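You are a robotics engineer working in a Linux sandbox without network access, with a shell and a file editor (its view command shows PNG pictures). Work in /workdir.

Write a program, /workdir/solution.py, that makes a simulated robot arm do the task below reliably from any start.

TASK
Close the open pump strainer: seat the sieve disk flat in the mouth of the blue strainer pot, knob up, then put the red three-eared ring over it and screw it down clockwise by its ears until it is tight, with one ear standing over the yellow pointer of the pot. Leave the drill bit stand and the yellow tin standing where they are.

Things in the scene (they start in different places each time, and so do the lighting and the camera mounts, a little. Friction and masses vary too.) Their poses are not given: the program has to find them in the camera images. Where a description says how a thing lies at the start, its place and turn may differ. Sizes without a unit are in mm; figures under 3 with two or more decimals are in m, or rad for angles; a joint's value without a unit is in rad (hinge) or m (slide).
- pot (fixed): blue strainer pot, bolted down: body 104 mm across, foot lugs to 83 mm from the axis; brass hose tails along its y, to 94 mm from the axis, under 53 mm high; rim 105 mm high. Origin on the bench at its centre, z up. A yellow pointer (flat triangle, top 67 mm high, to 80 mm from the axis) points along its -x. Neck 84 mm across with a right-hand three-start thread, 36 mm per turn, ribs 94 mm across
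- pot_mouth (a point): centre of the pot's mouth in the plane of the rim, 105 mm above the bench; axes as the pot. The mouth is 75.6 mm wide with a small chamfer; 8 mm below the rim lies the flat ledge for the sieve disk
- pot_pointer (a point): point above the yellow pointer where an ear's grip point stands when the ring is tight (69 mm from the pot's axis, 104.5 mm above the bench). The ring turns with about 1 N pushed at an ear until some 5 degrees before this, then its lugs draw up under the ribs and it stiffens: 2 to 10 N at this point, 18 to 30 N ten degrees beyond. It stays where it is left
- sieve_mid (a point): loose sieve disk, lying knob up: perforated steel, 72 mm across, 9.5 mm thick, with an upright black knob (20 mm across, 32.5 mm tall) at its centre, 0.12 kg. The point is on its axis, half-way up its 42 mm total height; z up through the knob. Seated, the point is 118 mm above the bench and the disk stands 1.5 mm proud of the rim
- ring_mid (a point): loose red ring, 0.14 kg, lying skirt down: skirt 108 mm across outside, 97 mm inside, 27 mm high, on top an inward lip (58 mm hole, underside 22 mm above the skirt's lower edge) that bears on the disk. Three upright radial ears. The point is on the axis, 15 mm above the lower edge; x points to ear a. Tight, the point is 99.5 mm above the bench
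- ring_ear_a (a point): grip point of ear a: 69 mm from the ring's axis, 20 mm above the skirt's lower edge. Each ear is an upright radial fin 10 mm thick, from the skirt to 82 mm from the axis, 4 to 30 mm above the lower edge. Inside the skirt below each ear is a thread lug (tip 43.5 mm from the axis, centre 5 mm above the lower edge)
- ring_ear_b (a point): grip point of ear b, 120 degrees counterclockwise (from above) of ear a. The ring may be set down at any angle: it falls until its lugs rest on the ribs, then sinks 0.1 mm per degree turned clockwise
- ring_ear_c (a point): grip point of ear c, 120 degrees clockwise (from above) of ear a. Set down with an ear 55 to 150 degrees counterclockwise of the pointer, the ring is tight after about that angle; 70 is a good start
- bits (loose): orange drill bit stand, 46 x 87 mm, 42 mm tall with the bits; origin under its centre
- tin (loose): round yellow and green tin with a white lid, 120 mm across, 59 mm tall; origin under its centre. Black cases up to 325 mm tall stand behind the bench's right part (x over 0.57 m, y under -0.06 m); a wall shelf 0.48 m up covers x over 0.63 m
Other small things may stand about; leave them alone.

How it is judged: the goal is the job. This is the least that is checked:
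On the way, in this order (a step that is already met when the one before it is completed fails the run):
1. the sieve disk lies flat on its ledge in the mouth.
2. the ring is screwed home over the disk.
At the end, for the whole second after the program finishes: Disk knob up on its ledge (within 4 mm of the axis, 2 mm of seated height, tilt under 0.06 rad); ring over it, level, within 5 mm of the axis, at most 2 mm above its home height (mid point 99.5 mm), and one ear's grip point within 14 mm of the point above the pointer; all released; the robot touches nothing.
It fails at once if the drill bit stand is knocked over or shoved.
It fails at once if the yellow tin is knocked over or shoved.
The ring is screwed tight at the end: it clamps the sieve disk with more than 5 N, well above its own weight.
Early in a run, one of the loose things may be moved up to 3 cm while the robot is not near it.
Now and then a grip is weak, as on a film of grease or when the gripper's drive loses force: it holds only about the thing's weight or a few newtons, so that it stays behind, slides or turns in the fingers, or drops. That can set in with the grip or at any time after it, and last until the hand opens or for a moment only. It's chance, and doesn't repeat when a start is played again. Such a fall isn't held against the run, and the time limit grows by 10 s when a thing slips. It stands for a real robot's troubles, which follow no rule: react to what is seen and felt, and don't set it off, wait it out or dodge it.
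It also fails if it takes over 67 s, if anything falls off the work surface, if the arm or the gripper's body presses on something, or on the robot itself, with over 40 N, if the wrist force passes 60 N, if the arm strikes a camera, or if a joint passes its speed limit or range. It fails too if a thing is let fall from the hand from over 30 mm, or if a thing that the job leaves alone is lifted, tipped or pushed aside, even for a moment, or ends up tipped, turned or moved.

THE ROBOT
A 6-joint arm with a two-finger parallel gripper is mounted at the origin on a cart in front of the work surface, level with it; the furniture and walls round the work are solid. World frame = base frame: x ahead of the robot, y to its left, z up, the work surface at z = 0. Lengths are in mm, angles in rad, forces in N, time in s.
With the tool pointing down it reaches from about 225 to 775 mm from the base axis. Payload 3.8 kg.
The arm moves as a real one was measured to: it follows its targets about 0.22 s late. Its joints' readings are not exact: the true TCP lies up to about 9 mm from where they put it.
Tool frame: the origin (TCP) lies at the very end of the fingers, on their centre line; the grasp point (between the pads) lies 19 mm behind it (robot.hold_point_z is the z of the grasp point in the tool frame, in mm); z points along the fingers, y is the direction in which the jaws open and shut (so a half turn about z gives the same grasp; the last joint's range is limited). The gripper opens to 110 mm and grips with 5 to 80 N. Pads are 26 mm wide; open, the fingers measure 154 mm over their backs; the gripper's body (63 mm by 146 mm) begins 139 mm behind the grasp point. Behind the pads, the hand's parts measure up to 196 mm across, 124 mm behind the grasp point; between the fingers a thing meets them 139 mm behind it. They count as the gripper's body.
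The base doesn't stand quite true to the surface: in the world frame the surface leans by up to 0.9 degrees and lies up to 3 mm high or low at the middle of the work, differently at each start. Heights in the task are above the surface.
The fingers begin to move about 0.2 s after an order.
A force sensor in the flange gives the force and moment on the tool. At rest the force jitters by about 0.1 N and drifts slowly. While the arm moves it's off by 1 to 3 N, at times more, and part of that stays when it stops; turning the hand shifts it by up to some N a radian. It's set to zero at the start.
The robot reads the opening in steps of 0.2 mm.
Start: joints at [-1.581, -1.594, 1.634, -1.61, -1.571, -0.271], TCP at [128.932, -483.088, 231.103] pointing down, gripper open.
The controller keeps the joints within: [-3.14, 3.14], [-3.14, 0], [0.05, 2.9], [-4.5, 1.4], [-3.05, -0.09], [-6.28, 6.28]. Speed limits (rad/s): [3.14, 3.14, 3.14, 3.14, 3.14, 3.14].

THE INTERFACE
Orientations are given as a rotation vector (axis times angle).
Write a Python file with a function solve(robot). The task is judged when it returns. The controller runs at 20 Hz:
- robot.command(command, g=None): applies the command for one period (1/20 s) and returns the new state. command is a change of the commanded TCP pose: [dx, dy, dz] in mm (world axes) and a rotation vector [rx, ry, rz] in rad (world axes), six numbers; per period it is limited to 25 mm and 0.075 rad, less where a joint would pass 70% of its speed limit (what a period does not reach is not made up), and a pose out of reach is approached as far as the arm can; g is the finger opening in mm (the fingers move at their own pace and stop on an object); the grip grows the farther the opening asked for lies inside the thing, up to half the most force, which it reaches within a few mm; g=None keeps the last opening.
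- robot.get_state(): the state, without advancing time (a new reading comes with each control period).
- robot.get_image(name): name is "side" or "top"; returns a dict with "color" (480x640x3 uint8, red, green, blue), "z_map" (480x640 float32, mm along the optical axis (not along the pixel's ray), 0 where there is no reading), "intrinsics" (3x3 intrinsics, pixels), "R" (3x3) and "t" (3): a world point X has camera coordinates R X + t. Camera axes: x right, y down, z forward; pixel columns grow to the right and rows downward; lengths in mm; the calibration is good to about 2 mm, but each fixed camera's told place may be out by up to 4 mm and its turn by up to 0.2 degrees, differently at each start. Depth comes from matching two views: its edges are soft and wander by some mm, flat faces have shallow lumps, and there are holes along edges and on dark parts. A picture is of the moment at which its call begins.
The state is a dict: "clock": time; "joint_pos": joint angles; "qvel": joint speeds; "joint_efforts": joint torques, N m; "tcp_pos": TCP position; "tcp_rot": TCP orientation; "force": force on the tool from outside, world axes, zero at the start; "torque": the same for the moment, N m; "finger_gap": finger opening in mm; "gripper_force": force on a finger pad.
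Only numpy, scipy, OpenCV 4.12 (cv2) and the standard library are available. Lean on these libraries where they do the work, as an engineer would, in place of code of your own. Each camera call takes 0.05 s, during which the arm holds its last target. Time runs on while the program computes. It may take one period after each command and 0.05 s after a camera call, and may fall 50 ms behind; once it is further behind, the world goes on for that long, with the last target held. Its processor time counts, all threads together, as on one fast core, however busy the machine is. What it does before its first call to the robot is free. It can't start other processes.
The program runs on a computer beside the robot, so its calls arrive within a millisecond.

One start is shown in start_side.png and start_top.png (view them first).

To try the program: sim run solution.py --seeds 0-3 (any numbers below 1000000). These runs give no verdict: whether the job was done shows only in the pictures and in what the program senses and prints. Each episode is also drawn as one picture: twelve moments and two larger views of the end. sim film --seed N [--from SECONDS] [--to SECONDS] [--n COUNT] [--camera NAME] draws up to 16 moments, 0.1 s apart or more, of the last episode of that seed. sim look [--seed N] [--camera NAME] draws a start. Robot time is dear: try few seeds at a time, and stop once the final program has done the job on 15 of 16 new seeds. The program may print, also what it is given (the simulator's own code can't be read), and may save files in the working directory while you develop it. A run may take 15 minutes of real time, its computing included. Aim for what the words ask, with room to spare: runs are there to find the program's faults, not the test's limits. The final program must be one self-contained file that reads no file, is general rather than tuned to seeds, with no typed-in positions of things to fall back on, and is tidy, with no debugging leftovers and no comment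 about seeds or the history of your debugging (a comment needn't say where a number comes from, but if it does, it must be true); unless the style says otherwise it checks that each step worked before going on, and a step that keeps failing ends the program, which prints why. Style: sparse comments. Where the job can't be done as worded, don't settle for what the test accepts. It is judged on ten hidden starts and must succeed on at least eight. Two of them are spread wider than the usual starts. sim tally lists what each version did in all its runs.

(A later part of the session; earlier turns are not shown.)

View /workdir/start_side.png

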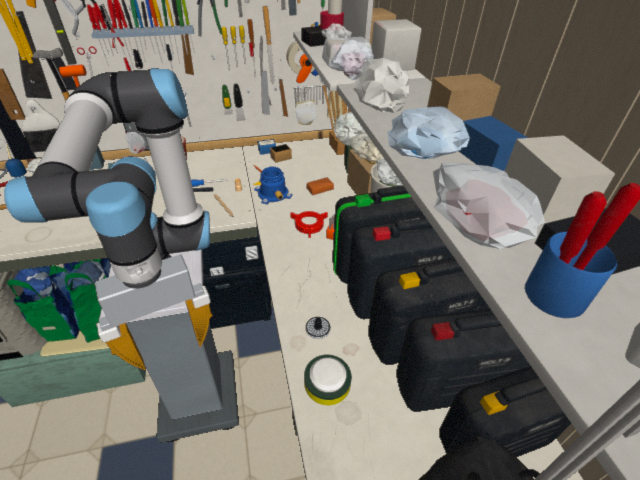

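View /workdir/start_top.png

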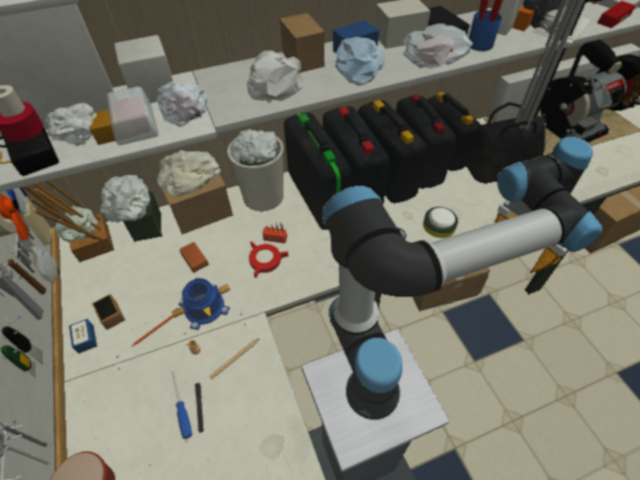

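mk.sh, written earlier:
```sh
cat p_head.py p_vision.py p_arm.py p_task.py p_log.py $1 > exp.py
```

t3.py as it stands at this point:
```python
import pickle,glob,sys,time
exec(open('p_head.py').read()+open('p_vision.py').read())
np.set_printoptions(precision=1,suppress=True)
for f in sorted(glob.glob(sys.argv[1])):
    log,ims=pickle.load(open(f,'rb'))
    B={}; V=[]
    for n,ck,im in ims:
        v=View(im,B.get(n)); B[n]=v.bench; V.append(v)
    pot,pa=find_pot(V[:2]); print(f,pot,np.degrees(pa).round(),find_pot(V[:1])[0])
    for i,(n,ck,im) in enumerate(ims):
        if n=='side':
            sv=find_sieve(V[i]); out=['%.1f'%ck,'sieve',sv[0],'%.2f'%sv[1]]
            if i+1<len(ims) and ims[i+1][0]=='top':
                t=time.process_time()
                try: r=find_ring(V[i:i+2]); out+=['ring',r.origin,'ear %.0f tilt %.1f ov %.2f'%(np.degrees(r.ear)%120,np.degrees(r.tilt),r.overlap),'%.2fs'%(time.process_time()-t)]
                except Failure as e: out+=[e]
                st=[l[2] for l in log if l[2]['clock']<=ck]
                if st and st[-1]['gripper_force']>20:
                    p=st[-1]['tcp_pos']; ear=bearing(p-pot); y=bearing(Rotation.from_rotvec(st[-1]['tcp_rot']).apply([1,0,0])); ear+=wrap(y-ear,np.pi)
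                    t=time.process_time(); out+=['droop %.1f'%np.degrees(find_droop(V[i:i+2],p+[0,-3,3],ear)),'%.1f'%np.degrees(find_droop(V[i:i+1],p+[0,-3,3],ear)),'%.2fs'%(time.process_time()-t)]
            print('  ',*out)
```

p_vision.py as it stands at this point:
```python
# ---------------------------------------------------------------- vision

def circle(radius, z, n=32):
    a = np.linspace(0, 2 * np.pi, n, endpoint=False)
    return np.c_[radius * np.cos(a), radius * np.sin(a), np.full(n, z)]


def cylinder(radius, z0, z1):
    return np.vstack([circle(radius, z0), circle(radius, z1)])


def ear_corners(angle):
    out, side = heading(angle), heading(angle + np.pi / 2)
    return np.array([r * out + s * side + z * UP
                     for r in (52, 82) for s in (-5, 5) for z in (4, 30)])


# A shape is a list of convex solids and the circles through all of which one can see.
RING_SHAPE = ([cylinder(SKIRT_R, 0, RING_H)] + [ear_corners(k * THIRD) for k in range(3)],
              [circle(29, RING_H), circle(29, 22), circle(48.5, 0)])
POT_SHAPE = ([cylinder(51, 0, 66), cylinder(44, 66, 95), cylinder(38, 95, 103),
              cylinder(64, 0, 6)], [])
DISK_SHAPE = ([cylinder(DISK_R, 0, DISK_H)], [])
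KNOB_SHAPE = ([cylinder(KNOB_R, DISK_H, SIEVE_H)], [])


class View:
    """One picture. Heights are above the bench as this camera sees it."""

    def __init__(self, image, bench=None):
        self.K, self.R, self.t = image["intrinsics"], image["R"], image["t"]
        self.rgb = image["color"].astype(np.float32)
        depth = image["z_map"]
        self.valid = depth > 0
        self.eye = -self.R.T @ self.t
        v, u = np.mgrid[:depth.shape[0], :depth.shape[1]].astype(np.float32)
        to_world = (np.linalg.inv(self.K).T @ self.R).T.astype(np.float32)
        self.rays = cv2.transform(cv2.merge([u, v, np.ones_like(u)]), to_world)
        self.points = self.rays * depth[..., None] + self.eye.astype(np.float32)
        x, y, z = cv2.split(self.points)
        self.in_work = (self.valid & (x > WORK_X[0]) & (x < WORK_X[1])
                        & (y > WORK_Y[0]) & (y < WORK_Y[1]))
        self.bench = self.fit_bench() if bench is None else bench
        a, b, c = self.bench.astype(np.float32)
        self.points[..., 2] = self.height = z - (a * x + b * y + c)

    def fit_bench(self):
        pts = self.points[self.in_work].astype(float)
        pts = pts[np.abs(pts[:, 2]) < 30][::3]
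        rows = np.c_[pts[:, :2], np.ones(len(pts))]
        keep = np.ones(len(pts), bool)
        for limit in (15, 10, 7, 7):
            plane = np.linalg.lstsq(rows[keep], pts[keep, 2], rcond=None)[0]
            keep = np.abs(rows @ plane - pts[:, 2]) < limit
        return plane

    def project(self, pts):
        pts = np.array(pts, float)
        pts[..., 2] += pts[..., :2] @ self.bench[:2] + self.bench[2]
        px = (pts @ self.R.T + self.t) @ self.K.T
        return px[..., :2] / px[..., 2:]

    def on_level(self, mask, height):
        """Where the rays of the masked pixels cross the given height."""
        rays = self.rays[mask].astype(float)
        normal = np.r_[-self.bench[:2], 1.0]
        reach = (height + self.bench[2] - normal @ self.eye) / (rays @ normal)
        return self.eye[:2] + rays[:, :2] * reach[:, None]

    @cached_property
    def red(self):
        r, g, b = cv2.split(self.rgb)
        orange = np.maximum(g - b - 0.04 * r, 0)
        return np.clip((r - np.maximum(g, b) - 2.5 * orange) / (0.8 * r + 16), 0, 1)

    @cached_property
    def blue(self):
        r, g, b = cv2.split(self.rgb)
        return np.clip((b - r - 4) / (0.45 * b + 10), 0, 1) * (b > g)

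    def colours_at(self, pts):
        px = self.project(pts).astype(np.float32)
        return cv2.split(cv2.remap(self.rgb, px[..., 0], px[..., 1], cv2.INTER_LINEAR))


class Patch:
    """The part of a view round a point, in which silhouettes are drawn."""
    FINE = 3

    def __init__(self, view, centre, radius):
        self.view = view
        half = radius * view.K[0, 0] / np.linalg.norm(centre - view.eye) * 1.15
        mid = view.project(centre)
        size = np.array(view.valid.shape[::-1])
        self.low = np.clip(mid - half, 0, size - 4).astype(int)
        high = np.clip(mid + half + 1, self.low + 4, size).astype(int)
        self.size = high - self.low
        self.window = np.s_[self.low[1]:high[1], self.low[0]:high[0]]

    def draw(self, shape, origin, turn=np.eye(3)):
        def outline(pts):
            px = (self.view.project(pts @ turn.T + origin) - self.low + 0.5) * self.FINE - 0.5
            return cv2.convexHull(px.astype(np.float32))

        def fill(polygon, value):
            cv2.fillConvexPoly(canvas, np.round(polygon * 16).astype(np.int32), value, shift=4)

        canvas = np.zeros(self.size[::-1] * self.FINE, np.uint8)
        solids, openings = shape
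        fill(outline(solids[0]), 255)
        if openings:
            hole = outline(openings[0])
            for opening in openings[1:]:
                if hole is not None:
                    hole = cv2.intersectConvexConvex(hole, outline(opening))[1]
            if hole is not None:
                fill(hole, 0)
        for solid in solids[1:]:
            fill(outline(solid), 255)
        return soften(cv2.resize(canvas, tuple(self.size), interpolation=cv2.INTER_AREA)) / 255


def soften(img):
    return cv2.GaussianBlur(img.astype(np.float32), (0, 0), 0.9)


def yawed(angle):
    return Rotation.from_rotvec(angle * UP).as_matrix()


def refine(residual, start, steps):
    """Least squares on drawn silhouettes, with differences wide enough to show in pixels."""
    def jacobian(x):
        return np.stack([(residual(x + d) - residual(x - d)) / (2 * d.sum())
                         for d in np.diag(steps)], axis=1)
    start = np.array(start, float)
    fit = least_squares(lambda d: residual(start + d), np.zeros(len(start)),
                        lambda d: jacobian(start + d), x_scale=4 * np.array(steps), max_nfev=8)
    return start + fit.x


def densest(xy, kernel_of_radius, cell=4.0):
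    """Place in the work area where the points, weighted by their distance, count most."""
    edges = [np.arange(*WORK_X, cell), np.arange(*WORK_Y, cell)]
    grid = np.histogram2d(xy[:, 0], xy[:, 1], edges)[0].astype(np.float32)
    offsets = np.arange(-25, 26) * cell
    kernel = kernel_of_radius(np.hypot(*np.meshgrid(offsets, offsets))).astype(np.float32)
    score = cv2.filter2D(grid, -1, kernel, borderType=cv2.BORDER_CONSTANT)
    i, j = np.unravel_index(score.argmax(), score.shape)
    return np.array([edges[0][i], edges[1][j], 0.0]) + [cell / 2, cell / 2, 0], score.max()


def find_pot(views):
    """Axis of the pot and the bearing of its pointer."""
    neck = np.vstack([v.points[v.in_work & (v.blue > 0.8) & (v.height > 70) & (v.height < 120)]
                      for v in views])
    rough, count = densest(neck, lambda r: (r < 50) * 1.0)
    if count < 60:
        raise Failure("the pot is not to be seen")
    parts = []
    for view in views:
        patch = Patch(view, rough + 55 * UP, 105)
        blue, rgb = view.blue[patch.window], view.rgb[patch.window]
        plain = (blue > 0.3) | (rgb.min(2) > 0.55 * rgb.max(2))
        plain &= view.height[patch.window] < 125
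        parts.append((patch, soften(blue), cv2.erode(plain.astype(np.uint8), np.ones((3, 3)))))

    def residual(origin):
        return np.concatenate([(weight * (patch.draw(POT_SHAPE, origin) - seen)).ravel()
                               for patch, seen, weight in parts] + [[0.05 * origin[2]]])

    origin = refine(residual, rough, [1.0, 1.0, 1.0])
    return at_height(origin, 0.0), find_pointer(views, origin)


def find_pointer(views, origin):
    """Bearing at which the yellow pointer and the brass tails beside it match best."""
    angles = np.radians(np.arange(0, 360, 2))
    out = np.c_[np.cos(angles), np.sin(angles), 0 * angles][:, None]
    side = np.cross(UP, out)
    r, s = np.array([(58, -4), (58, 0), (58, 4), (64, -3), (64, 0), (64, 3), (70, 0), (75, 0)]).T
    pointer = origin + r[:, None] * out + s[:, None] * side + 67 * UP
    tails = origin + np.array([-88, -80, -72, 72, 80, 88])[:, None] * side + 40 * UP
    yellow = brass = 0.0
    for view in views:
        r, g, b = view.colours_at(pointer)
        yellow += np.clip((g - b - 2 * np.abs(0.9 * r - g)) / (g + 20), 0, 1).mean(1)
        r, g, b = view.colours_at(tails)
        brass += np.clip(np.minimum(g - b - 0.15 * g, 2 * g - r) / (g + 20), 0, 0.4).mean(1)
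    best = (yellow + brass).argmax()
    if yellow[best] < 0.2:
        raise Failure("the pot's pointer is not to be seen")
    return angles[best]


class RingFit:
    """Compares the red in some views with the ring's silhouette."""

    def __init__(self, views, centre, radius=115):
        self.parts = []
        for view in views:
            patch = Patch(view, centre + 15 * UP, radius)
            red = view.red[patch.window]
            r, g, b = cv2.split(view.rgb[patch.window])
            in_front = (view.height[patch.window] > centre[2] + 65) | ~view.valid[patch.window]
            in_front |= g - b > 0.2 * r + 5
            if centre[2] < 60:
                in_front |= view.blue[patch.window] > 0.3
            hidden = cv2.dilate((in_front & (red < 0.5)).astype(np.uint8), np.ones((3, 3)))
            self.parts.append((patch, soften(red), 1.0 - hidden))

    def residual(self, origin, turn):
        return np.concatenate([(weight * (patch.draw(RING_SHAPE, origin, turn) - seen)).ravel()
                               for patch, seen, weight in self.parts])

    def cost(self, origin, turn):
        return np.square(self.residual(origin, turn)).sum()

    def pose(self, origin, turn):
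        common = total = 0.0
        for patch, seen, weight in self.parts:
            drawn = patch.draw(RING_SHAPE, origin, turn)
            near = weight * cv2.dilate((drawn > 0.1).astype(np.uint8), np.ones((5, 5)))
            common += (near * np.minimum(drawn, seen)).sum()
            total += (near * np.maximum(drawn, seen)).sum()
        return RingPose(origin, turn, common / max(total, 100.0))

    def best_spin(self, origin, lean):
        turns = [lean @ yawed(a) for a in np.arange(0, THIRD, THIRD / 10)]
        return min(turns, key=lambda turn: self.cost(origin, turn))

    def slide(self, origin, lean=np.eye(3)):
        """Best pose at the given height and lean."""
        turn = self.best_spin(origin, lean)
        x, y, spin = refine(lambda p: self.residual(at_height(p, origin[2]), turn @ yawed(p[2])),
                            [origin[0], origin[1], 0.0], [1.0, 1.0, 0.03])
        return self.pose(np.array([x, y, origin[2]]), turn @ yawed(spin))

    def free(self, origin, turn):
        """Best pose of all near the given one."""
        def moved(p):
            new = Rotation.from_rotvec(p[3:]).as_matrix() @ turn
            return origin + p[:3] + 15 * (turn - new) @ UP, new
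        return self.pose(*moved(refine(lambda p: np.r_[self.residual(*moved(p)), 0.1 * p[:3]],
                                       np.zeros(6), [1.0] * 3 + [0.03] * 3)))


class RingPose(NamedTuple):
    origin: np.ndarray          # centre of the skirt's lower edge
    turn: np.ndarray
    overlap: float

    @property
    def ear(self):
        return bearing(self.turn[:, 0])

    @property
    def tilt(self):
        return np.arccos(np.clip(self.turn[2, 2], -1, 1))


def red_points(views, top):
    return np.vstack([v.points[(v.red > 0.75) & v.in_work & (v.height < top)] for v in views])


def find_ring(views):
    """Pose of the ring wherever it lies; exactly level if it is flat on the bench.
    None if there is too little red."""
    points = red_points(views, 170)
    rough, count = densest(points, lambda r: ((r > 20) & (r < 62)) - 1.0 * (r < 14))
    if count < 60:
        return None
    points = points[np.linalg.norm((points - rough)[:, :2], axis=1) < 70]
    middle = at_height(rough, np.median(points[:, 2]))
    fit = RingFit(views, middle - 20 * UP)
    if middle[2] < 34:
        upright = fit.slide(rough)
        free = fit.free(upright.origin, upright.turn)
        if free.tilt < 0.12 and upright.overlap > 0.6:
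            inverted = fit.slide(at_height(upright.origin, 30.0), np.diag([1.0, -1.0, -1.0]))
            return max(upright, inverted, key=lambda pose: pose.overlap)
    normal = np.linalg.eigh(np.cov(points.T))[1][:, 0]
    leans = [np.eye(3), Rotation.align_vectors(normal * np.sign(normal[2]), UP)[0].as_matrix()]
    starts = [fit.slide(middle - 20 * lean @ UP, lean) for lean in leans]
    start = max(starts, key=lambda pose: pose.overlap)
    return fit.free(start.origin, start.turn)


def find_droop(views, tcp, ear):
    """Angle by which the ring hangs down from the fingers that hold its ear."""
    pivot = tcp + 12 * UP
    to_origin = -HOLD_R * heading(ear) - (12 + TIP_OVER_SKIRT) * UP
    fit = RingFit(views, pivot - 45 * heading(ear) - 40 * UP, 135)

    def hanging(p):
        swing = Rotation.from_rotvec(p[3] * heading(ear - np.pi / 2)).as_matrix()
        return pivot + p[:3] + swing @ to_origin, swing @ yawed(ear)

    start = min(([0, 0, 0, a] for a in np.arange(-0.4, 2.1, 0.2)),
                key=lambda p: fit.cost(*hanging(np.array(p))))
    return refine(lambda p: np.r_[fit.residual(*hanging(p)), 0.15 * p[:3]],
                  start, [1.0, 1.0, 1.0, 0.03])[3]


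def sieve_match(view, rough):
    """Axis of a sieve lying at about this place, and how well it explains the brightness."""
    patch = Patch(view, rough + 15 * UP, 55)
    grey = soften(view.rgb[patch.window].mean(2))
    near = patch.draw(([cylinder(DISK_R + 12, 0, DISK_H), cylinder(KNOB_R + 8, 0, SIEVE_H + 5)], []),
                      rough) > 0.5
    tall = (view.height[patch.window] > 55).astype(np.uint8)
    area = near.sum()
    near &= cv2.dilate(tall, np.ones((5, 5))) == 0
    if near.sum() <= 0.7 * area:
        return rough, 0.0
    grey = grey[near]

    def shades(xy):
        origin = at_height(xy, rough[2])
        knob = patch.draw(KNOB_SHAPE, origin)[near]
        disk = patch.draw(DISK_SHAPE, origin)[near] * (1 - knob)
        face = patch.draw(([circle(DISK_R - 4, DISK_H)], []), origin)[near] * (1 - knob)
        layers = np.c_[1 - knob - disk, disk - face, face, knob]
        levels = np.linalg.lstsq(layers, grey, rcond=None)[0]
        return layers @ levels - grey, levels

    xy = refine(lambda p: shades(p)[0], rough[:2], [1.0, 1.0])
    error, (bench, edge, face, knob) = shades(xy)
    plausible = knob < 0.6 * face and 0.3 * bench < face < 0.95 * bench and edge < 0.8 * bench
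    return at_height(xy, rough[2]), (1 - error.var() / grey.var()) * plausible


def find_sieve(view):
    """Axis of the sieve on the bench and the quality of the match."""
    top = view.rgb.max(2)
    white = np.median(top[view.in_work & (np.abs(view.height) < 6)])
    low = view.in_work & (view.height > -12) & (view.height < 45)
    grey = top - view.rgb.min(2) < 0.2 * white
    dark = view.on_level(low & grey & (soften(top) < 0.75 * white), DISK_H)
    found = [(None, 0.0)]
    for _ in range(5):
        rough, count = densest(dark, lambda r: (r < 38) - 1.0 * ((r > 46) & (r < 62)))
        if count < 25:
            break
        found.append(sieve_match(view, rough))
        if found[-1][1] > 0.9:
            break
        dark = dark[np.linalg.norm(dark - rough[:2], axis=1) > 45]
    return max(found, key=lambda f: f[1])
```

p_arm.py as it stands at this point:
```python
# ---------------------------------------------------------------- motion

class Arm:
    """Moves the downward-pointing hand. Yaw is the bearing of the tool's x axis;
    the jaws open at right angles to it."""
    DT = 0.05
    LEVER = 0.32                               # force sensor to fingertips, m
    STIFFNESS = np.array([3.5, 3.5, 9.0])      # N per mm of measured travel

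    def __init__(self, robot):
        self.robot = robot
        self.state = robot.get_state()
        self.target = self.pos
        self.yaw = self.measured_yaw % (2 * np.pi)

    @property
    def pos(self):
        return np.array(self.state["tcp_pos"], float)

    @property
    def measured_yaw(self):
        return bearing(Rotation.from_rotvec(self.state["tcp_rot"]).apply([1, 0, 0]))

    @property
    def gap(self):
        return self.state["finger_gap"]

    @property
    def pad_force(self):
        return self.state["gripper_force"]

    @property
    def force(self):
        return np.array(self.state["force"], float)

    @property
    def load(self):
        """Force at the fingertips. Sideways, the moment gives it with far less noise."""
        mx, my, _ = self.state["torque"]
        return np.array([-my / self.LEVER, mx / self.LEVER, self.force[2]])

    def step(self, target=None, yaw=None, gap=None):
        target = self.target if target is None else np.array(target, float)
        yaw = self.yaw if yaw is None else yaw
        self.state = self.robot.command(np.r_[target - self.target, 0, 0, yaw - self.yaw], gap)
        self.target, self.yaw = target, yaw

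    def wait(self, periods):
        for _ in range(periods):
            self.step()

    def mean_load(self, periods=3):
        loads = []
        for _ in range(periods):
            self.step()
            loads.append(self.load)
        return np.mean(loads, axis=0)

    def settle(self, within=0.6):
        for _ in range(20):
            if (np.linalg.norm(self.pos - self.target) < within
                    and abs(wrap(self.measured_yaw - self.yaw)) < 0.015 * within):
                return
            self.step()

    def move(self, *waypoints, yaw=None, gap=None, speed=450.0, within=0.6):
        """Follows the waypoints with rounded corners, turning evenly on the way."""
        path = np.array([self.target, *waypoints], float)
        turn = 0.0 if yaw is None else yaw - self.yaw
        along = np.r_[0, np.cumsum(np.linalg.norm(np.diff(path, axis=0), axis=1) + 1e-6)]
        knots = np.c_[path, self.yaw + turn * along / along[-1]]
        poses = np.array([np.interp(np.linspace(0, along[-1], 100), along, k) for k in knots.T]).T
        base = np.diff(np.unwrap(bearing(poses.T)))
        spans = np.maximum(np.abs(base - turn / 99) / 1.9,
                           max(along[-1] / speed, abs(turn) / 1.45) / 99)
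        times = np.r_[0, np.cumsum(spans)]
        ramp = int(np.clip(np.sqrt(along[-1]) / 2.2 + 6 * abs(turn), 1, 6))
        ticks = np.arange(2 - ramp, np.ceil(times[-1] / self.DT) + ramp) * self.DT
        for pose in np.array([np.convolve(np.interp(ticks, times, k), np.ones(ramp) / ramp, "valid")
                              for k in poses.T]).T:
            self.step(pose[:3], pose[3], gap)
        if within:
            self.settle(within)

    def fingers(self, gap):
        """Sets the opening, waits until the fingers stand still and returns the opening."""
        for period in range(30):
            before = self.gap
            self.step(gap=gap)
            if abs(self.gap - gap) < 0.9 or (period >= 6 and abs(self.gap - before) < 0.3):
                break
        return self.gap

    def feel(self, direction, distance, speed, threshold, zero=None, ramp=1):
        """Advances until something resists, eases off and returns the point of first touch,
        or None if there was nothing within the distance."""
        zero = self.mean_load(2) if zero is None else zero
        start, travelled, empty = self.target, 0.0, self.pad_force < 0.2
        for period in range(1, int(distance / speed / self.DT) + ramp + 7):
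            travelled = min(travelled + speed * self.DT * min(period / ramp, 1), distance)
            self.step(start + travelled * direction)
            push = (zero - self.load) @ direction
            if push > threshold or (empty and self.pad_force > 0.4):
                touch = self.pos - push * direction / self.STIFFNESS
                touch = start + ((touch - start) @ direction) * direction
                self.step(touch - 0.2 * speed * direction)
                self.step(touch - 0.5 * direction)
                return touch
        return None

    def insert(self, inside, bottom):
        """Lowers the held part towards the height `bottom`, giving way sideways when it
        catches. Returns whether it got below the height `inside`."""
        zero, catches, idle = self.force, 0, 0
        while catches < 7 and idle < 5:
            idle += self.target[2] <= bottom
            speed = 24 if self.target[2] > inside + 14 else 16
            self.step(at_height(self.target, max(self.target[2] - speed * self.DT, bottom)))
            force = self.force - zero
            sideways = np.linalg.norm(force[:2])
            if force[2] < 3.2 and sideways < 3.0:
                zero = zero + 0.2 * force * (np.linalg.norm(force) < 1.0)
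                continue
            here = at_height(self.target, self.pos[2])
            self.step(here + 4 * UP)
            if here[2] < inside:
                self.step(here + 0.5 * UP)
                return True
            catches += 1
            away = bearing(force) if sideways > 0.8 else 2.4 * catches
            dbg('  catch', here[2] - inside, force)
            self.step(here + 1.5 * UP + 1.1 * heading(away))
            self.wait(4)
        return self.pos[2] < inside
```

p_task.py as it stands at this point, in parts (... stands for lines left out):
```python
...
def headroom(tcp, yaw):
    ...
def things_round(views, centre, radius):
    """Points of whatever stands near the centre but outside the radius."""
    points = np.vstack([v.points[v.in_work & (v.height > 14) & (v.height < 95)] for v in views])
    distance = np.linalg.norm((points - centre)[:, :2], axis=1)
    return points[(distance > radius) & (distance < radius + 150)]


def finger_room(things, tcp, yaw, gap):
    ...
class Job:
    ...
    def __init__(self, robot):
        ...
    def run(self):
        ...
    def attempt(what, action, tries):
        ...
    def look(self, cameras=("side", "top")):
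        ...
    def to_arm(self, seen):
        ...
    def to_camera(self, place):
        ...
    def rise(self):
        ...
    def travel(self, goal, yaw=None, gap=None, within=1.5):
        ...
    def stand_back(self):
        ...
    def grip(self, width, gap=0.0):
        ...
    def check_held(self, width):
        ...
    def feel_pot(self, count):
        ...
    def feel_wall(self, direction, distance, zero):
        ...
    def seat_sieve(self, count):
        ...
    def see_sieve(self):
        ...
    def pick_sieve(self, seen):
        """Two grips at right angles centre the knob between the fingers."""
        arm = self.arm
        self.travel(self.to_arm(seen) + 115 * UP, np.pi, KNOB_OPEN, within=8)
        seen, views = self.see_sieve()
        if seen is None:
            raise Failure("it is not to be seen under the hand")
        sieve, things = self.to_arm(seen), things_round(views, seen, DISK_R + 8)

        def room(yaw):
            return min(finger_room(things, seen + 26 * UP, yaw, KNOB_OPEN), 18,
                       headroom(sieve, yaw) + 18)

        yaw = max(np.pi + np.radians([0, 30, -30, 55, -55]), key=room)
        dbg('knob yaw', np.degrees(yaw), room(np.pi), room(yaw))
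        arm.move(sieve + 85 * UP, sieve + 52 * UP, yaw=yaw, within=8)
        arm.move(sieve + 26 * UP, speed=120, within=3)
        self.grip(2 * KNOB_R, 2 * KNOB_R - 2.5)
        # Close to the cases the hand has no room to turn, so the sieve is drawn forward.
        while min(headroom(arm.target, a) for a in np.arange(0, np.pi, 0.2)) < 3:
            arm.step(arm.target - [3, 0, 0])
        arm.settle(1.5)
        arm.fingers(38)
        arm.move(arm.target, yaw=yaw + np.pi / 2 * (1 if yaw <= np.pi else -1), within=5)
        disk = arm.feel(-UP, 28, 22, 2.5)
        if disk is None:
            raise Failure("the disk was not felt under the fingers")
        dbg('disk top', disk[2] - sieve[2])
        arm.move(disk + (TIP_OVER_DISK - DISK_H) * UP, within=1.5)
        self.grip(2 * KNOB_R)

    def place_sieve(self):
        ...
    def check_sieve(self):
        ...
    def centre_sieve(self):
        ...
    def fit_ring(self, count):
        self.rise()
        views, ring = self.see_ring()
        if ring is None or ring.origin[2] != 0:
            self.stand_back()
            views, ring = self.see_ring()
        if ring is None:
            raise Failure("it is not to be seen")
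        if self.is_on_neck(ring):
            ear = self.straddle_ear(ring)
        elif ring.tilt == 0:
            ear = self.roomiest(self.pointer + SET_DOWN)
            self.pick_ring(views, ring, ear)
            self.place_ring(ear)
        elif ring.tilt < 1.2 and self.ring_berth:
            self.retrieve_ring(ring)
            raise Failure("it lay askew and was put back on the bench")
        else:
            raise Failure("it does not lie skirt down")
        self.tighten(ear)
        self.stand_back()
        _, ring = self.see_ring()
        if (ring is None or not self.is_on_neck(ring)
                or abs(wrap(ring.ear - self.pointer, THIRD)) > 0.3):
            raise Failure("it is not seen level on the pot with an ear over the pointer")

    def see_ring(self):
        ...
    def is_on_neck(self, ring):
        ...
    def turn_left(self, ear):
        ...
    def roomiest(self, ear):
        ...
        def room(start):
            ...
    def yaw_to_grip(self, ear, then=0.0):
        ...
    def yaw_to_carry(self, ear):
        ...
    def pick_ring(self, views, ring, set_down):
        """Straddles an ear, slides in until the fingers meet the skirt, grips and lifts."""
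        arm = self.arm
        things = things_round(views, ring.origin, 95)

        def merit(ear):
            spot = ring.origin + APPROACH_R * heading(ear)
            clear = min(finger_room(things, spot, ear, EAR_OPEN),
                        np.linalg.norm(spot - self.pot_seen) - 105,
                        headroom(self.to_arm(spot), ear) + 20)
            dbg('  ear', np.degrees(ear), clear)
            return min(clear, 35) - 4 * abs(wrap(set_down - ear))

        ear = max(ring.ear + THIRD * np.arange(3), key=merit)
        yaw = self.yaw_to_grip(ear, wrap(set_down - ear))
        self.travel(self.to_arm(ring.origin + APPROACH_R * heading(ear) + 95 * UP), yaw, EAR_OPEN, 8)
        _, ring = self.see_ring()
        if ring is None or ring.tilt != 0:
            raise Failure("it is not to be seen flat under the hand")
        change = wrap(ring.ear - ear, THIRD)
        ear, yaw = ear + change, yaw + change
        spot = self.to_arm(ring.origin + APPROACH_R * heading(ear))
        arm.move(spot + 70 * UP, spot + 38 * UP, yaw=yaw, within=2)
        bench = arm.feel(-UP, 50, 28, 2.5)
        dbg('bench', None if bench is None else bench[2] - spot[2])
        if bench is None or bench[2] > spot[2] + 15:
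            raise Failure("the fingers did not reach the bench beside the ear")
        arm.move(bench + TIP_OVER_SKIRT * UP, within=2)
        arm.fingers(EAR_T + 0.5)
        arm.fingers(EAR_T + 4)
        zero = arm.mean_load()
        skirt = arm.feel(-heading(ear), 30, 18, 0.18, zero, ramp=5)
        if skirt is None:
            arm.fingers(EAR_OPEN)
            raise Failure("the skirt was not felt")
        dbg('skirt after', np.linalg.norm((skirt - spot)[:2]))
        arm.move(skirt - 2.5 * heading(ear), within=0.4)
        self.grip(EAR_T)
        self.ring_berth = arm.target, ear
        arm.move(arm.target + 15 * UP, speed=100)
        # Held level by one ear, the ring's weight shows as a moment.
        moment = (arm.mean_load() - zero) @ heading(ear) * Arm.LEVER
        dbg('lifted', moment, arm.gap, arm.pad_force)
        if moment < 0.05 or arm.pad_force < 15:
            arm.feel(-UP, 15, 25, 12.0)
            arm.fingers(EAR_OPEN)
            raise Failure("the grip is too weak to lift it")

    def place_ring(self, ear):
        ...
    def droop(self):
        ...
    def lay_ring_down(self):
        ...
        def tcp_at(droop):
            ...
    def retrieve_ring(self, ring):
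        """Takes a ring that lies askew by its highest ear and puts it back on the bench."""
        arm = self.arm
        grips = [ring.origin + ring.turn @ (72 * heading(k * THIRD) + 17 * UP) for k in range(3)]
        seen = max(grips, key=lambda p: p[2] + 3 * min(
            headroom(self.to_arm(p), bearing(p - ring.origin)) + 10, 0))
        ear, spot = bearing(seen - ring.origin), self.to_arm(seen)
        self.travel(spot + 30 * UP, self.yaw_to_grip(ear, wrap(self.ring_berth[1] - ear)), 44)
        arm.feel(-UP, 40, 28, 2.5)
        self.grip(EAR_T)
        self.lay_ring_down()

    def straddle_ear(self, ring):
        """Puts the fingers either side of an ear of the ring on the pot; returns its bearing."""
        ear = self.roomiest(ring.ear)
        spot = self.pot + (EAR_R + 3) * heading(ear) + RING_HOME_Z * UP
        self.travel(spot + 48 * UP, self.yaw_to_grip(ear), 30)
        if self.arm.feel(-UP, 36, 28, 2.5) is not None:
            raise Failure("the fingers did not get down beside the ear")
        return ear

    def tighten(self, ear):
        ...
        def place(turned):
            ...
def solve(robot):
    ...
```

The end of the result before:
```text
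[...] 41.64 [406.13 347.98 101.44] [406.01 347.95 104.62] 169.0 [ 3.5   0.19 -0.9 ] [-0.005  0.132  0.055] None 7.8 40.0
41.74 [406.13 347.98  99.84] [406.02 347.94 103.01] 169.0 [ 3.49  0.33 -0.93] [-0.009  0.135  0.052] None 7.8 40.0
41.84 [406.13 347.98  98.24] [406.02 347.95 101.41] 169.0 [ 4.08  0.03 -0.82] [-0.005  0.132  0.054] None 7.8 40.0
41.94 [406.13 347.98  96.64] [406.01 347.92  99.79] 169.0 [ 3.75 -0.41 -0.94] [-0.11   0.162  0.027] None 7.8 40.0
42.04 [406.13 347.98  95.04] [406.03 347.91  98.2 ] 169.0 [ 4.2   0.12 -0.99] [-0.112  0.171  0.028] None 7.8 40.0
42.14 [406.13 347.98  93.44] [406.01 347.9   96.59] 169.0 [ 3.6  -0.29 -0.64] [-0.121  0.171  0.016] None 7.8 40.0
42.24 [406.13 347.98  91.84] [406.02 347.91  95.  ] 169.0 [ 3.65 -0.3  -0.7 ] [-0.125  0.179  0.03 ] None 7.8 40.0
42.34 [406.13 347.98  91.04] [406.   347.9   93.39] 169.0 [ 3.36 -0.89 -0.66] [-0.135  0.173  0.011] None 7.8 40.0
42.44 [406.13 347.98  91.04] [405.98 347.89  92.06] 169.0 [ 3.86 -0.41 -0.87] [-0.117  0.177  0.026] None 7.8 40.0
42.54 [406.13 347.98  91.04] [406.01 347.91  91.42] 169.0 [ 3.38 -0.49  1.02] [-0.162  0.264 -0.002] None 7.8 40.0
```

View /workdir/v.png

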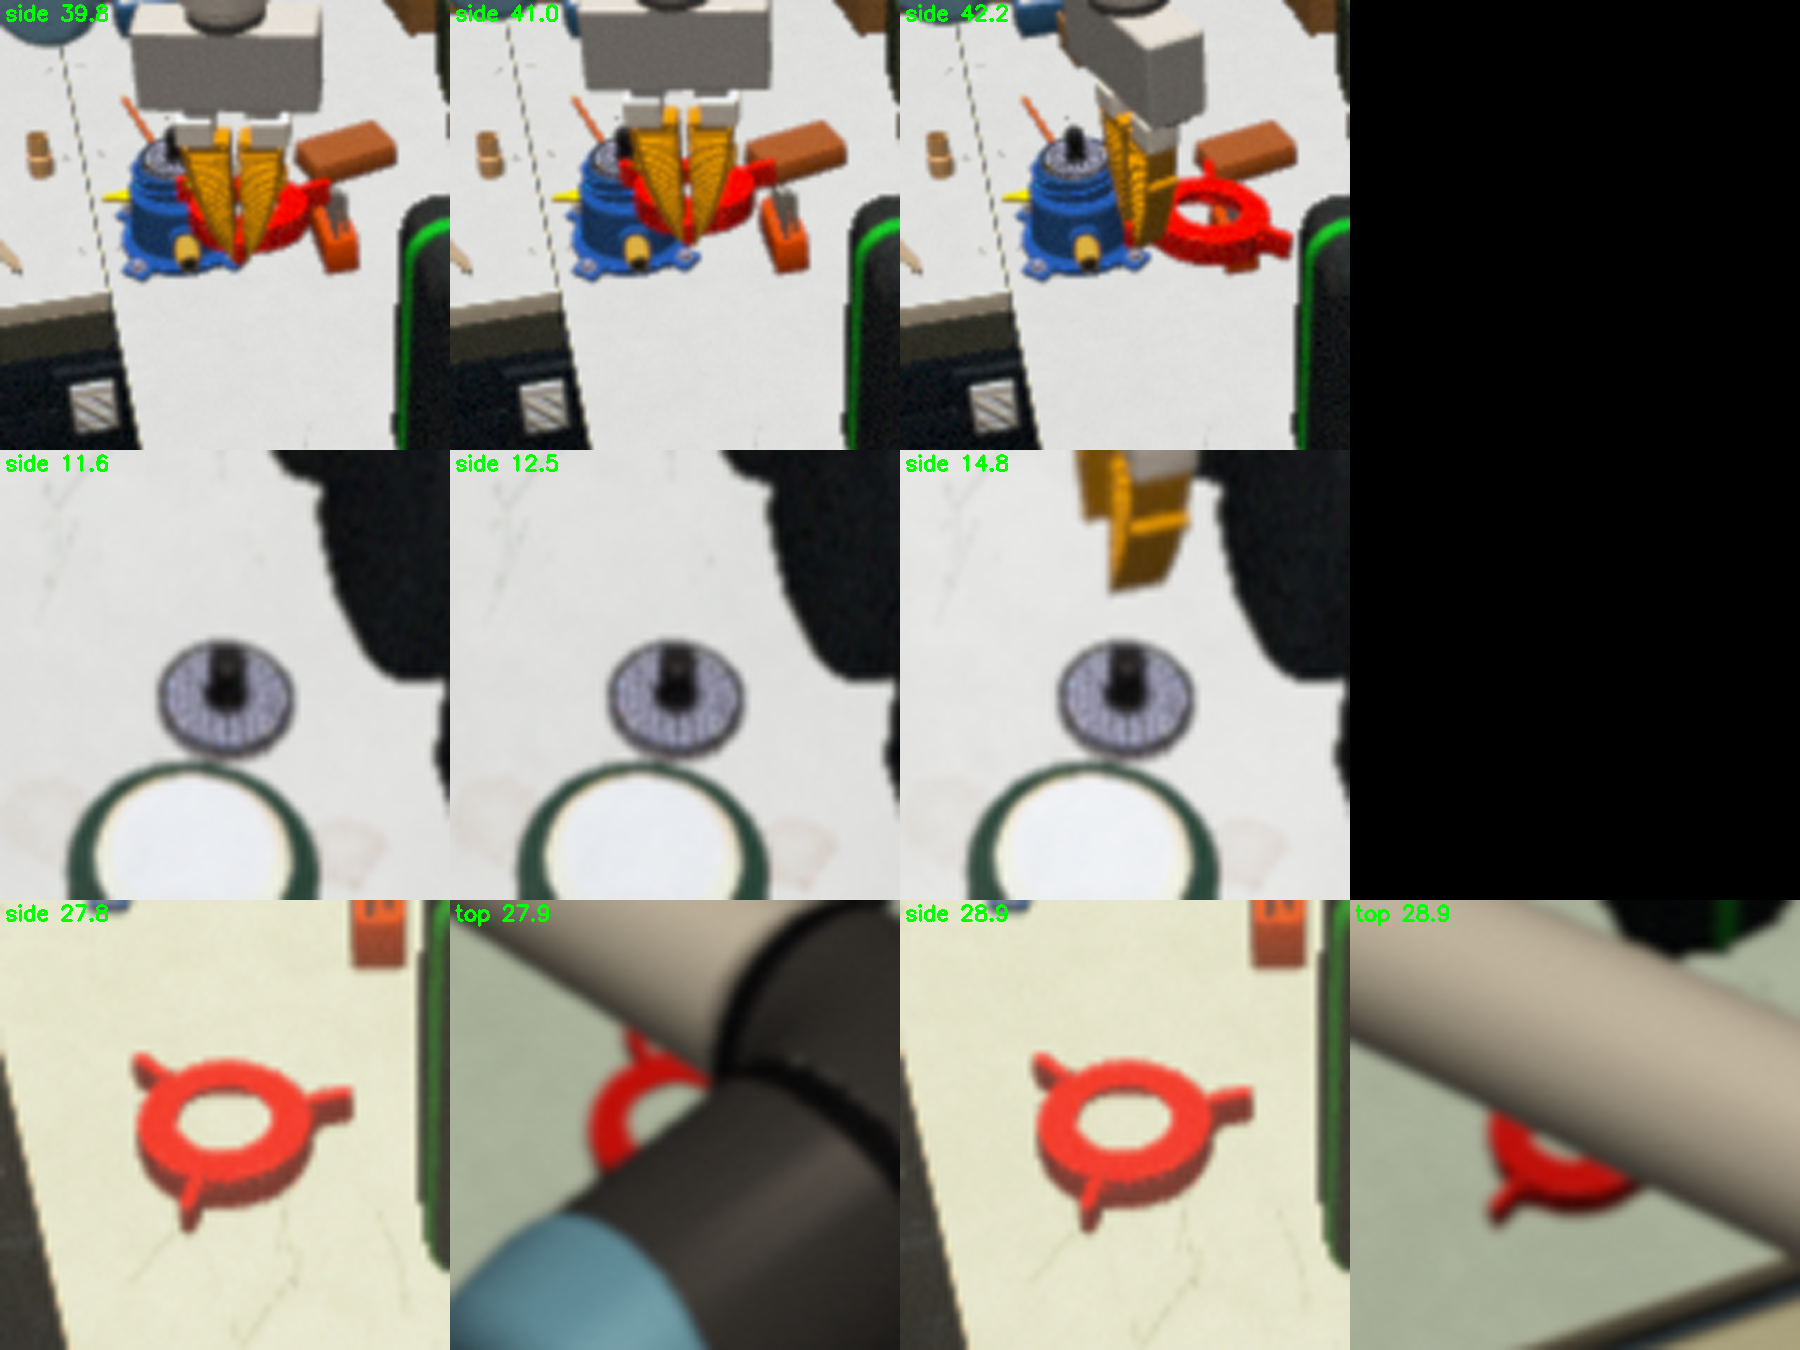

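```bash
cd /workdir; cat > e2.py <<'E'
def _run(self):
    arm=self.arm
    swing = np.linspace(bearing(arm.target), -0.55, 4)[1:]
    arm.move(*[at_height(470 * heading(a), arm.target[2] - 30) for a in swing], self.pot + RIM_R * heading(self.pot_yaw) + TRAVEL_Z * UP, yaw=self.pot_yaw, gap=0, within=None)
    for y in (180,270,90):
        self.pot_yaw=np.radians(y); arm.move(at_height(arm.target,140),yaw=self.pot_yaw); self.feel_pot(0)
Job.run=_run
E
mkdir -p keep; cp data/r*.pkl keep/; sh mk.sh e2.py; sim run exp.py --seeds 6-7 | grep -E "seed|pot"
```

```text
seed 6: ran (36.59 s, 0.09 s of it while the program computed)
    12.19 pot [489.41 298.67   4.34] -> [480.92 300.84   0.31] rim 6.34 pointer 186.00 yaw 180.00
    23.09 pot [480.92 300.84   0.31] -> [481.72 300.96   0.87] rim 5.54 pointer 186.00 yaw 270.00
    35.14 pot [481.72 300.96   0.87] -> [481.48 300.83  -0.05] rim 6.19 pointer 186.00 yaw 90.00
seed 7: ran (35.4 s)
    11.30 pot [520.17 133.63   2.99] -> [519.78 136.03   0.58] rim 4.85 pointer 176.00 yaw 180.00
    22.05 pot [519.78 136.03   0.58] -> [519.08 136.11   0.06] rim 5.80 pointer 176.00 yaw 270.00
    33.95 pot [519.08 136.11   0.06] -> [519.08 136.17   0.57] rim 5.78 pointer 176.00 yaw 90.00
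seed 6 drawn, picture: /workdir/pics/film_18_6.png
seed 7 drawn, picture: /workdir/pics/film_18_7.png
```

```bash
cd /workdir; cp keep/* data/; python3 - <<'E'
s=open('p_vision.py').read()
s=s.replace('''        self.rgb = image["color"].astype(np.float32)
''','''        black = np.percentile(image["color"][::4, ::4].min(2), 2)
        self.rgb = np.maximum(image["color"] - black, 0).astype(np.float32)
''')
s=s.replace("/ (0.8 * r + 16), 0, 1)","/ (0.65 * r + 16), 0, 1)")
s=s.replace('''    @property
    def tilt(self):''','''    @property
    def flat_on_bench(self):
        return self.origin[2] == 0 and self.tilt < 1e-3

    @property
    def tilt(self):''')
s=s.replace("near.sum() <= 0.7 * area","near.sum() <= 0.55 * area")
s=s.replace("tall = (view.height[patch.window] > 55)","tall = (view.height[patch.window] > 48)") if 0 else s
s=s.replace('''        found.append(sieve_match(view, rough))
''','''        found.append(sieve_match(view, sieve_match(view, rough)[0]))
''')
open('p_vision.py','w').write(s)
s=open('p_arm.py').read()
s=s.replace("zero=None, ramp=1):","zero=None, ramp=1, brisk=0.0):")
s=s.replace('''        or None if there was nothing within the distance."""''','''        or None if there was nothing within the distance. The first `brisk` mm, where nothing
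        is expected, are covered at twice the speed."""''')
s=s.replace('''        for period in range(1, int(distance / speed / self.DT) + ramp + 7):
            travelled = min(travelled + speed * self.DT * min(period / ramp, 1), distance)
''','''        for period in range(1, int((distance - brisk / 2) / speed / self.DT) + ramp + 7):
            pace = speed * min(period / ramp, 1) * (2 if travelled < brisk else 1)
            travelled = min(travelled + pace * self.DT, distance)
''').replace("self.step(touch - 0.2 * speed * direction)","self.step(touch - 0.25 * pace * direction)")
open('p_arm.py','w').write(s)
s=open('p_task.py').read()
s=s.replace("elif ring.tilt == 0:","elif ring.flat_on_bench:").replace("ring is None or ring.tilt != 0","ring is None or not ring.flat_on_bench").replace("ring is None or ring.origin[2] != 0","ring is None or not ring.flat_on_bench")
s=s.replace("bench = arm.feel(-UP, 50, 28, 2.5)","bench = arm.feel(-UP, 48, 14, 2.5, brisk=30)").replace("spot + 38 * UP, yaw=yaw, within=2)","spot + 36 * UP, yaw=yaw, within=2)")
s=s.replace("disk = arm.feel(-UP, 28, 22, 2.5)","disk = arm.feel(-UP, 28, 14, 2.5, brisk=11)")
s=s.replace("arm.feel(-UP, 40, 28, 2.5)","arm.feel(-UP, 40, 22, 2.5)").replace("arm.feel(-UP, 36, 28, 2.5)","arm.feel(-UP, 36, 22, 2.5)")
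s=s.replace('''    points = np.vstack([v.points[v.in_work & (v.height > 14) & (v.height < 95)] for v in views])
''','''    solid = [cv2.erode((v.in_work & (v.height > 13) & (v.height < 85)).astype(np.uint8),
                       np.ones((3, 3))) > 0 for v in views]
    points = np.vstack([v.points[mask] for v, mask in zip(views, solid)])
''')
open('p_task.py','w').write(s)
E
python3 - <<'E'
s=open('/workdir/t3.py').read().replace("except Failure as e","except (Failure,AttributeError) as e")
open('/workdir/t3.py','w').write(s)
E
OPENBLAS_NUM_THREADS=1 python3 t3.py 'data/r*.pkl'
cat > e3.py <<'E'
_ins=Arm.insert
def ins(self,inside,bottom):
    if self.gap>12: return _ins(self,inside,bottom)
    zero=self.mean_load(); r=_ins(self,inside+3,inside+2); self.settle(.2)
    c=self.target
    for i in range(25):
        self.step(self.target+0.04*at_height(self.load-zero,0))
    c0=c; c=self.target
    for d in (heading(self.yaw),heading(self.yaw+np.pi/2)):
        r=[]
        for sg in (1,-1):
            t=self.feel(sg*d,7,5,1.0,zero,ramp=2); self.move(c,within=.2); r.append(np.nan if t is None else (t-J.pot)@d)
        dbg('play',np.degrees(self.yaw),np.degrees(J.ear_from_yaw),np.array(r))
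    raise SystemExit
Arm.insert=ins
_i=Job.__init__
def ini(s,r):
    global J; J=s; _i(s,r)
Job.__init__=ini
def _run(self):
    arm=self.arm
    swing = np.linspace(bearing(arm.target), -0.55, 4)[1:]
    arm.move(*[at_height(470 * heading(a), arm.target[2] - 30) for a in swing], self.pot + RIM_R * heading(self.pot_yaw) + TRAVEL_Z * UP, yaw=self.pot_yaw, gap=0, within=None)
    self.feel_pot(0)
    try: self.fit_ring(0)
    except SystemExit: pass
Job.run=_run
E
sh mk.sh e3.py; sim run exp.py --seeds 5-8 | grep -E "seed .: |play|catch|droop|peaks"; cp keep/* data/
```

```text
data/r2642_9686.pkl [502.7 -49.9   0. ] 200.0 [505.8 -41.8   0. ]
   0.1 sieve [ 458.4 -282.5    0. ] 0.97 ring [544.4 241.2   0. ] ear 109 tilt 0.0 ov 0.79 0.42s
   11.2 sieve [ 438.6 -281.6    0. ] 0.97
   12.5 sieve [ 438.4 -282.1    0. ] 0.96
   25.1 sieve None 0.00 ring [543.6 240.4   0. ] ear 109 tilt 0.0 ov 0.77 0.41s
   27.0 sieve None 0.00 ring [544.3 240.5   0. ] ear 109 tilt 0.0 ov 0.80 0.35s
   35.8 sieve None 0.00 ring [499.6 -45.3 156.8] ear 28 tilt 2.7 ov 0.96 0.46s droop -1.3 -2.1 0.21s
   52.7 sieve None 0.00 ring [500.9 -49.7  88.5] ear 79 tilt 2.1 ov 0.88 0.41s
data/r2743_9448.pkl [520.2 133.4   0. ] 176.0 [520.9 134.2   0. ]
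   0.1 sieve [ 498.5 -125.6    0. ] 0.98 ring [451.7 322.4   0. ] ear 82 tilt 0.0 ov 0.84 0.32s
   11.3 sieve [ 497.9 -127.3    0. ] 0.95
   12.7 sieve [ 498.2 -126.4    0. ] 0.96
   26.2 sieve None 0.00 ring [475.1 329.8   0. ] ear 82 tilt 0.0 ov 0.84 0.41s
   27.7 sieve None 0.00 ring [476.4 331.    0. ] ear 82 tilt 0.0 ov 0.85 0.35s
   35.4 sieve None 0.00
   36.4 sieve None 0.00
   45.2 sieve None 0.00 ring [521.7 137.8  88.9] ear 56 tilt 2.1 ov 0.90 0.41s
data/r2931_9909.pkl [489.2 298.7   0. ] 186.0 [491.  301.7   0. ]
   0.1 sieve [ 439.8 -292.8    0. ] 0.98 ring [538.5 116.5   0. ] ear 59 tilt 0.0 ov 0.82 0.34s
   12.1 sieve [ 422.  -301.6    0. ] 0.97
   14.3 sieve [ 422.  -302.2    0. ] 0.98
   28.2 sieve None 0.00 ring [538.4 116.5   0. ] ear 59 tilt 0.0 ov 0.83 0.42s
   29.6 sieve None 0.00 ring [540.5 116.3   0. ] ear 58 tilt 0.0 ov 0.84 0.41s
   30.1 sieve None 0.00 ring [539.8 116.5   0. ] ear 58 tilt 0.0 ov 0.85 0.39s
   30.3 sieve None 0.00 ring [539.8 116.6   0. ] ear 58 tilt 0.0 ov 0.85 0.41s
   31.1 sieve None 0.00 ring [540.3 116.1   0. ] ear 59 tilt 0.0 ov 0.84 0.45s
   31.6 sieve None 0.00 ring [539.4 116.2   0. ] ear 59 tilt 0.0 ov 0.84 0.43s
   32.4 sieve None 0.00 ring [540.4 116.6   0. ] ear 58 tilt 0.0 ov 0.84 0.43s
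   40.8 sieve None 0.00
   41.6 sieve None 0.00
   49.7 sieve None 0.00 ring [496.  302.9  88. ] ear 61 tilt 4.3 ov 0.90 0.40s
data/r2954_9962.pkl [542.7  16.7   0. ] 166.0 [541.7  11.1   0. ]
   0.1 sieve [ 432.  -129.8    0. ] 0.98 ring [510.6 288.1   0. ] ear 103 tilt 0.0 ov 0.85 0.33s
   11.5 sieve [ 423.1 -113.8    0. ] 0.98
   12.7 sieve [ 423.  -113.7    0. ] 0.98
   25.3 sieve None 0.00 ring [510.9 288.3   0. ] ear 104 tilt 0.0 ov 0.85 0.38s
   26.9 sieve None 0.00 ring [511.5 287.9   0. ] ear 101 tilt 0.0 ov 0.86 0.29s
   35.2 sieve None 0.00 ring [541.7  16.5 149.6] ear 116 tilt 3.1 ov 0.95 0.48s droop 4.6 5.9 0.19s
   52.1 sieve None 0.00 ring [545.   17.1  85.3] ear 42 tilt 1.8 ov 0.91 0.32s
data/r2985_9712.pkl [525.5  29.1   0. ] 168.0 [527.6  42.4   0. ]
   0.1 sieve [ 445.  -186.4    0. ] 0.97 ring [503.7 299.4   0. ] ear 116 tilt 0.0 ov 0.75 0.41s
   11.3 sieve [ 444.6 -186.7    0. ] 0.96
   12.6 sieve [ 444.9 -188.5    0. ] 0.93
   25.5 sieve None 0.00 ring [513.8 326.1   0. ] ear 116 tilt 0.0 ov 0.76 0.42s
   27.1 sieve None 0.00 ring [513.8 326.6   0. ] ear 116 tilt 0.0 ov 0.74 0.44s
   35.4 sieve None 0.00 ring [528.2  21.3 156.9] ear 112 tilt 10.4 ov 0.94 0.45s droop 0.9 -0.3 0.23s
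   52.1 sieve None 0.00 ring [527.5  27.9  92.5] ear 44 tilt 2.8 ov 0.93 0.41s
data/r3089_9910.pkl [525.1  54.4   0. ] 224.0 [525.   52.4   0. ]
   0.1 sieve [ 483.6 -299.8    0. ] 0.97 ring [494.4 203.2   0. ] ear 93 tilt 0.0 ov 0.77 0.34s
   11.2 sieve [ 474.7 -318.3    0. ] 0.97
   12.8 sieve [ 474.5 -318.1    0. ] 0.97
   26.1 sieve None 0.00 ring [495.  203.2   0. ] ear 92 tilt 0.0 ov 0.77 0.38s
   28.2 sieve None 0.00 ring [494.1 202.6   0. ] ear 94 tilt 0.0 ov 0.79 0.41s
   37.1 sieve None 0.00 ring [526.6  55.2 149.7] ear 66 tilt 3.9 ov 0.96 0.47s droop 0.4 0.6 0.19s
   49.4 sieve None 0.00 ring [528.6  54.4  82.9] ear 104 tilt 0.6 ov 0.94 0.40s
data/r3099_9582.pkl [444. 273.   0.] 180.0 [445.5 282.7   0. ]
   0.1 sieve [ 496.9 -296.4    0. ] 0.98 ring [531.5  30.3   0. ] ear 74 tilt 0.0 ov 0.84 0.40s
   11.6 sieve [ 515.6 -310.5    0. ] 0.95
   12.5 sieve [ 515.7 -310.6    0. ] 0.95
   14.8 sieve [ 515.4 -311.8    0. ] 0.91
   29.6 sieve None 0.00 ring [532.   30.7   0. ] ear 73 tilt 0.0 ov 0.84 0.39s
   29.9 sieve None 0.00 ring [531.7  30.1   0. ] ear 74 tilt 0.0 ov 0.84 0.43s
   31.5 sieve None 0.00 ring [532.   30.8   0. ] ear 75 tilt 0.0 ov 0.84 0.41s
   39.8 sieve None 0.00
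   41.0 sieve None 0.00
   42.2 sieve None 0.00
   46.8 sieve None 0.00 ring [535.7  30.6   0. ] ear 75 tilt 0.0 ov 0.85 0.33s
   48.5 sieve None 0.00 ring [535.9  34.4   0. ] ear 75 tilt 0.0 ov 0.89 0.34s
   49.0 sieve None 0.00 ring [535.2  34.4   0. ] ear 74 tilt 0.0 ov 0.88 0.36s
   50.7 sieve None 0.00 ring [536.4  30.7   0. ] ear 75 tilt 0.0 ov 0.84 0.42s
   58.9 sieve None 0.00
   59.9 sieve None 0.00
   68.0 sieve None 0.00 ring [445.5 274.1  91.1] ear 61 tilt 2.3 ov 0.93 0.36s
data/r3124_9815.pkl [472.6 329.8   0. ] 214.0 [474.3 342.3   0. ]
   0.1 sieve [ 419. -249.    0.] 0.98 ring [484.1  -0.2   0. ] ear 1 tilt 0.0 ov 0.75 0.37s
   11.9 sieve [ 436.  -244.8    0. ] 0.97
   14.0 sieve [ 435.8 -244.4    0. ] 0.98
   27.8 sieve None 0.00 ring [484.3  -0.4   0. ] ear 120 tilt 0.0 ov 0.75 0.26s
   28.9 sieve None 0.00 ring [485.7  -0.5   0. ] ear 2 tilt 0.0 ov 0.76 0.20s
   30.6 sieve None 0.00 ring [485.1   0.6   0. ] ear 1 tilt 0.0 ov 0.76 0.22s
   38.6 sieve None 0.00
   39.7 sieve None 0.00
   48.2 sieve None 0.00 ring [475.  333.1  86.6] ear 92 tilt 4.5 ov 0.83 0.16s
seed 5: ran (32.61 s, 0.56 s of it while the program computed)
  peaks (forces smoothed over 0.04 s; joint_speed as a share of its limit): {'wrist_N': 11.57, 'joint_speed': 0.44}
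    21.56 droop 0.01
    22.61 droop 2.24
    28.96 play 255.00 0.00 [64.39 61.11]
    31.31 play 255.00 0.00 [ 0.69 -0.8 ]
seed 6: ran (22.86 s, 0.51 s of it while the program computed)
  peaks (forces smoothed over 0.04 s; joint_speed as a share of its limit): {'wrist_N': 13.29, 'joint_speed': 0.34}
seed 7: ran (30.94 s, 0.39 s of it while the program computed)
  peaks (forces smoothed over 0.04 s; joint_speed as a share of its limit): {'wrist_N': 11.8, 'joint_speed': 0.5}
    20.64 droop -0.56
    21.69 droop -0.15
    27.79 play 251.00 0.00 [64.45 60.85]
    29.64 play 251.00 0.00 [ 0.93 -0.6 ]
seed 8: ran (32.57 s, 0.42 s of it while the program computed)
  peaks (forces smoothed over 0.04 s; joint_speed as a share of its limit): {'wrist_N': 14.62, 'joint_speed': 0.35}
    21.72 droop 2.89
    22.77 droop -6.90
    29.12 play 169.00 0.00 [66.35 63.47]
    31.27 play 169.00 0.00 [3.45 0.34]
```

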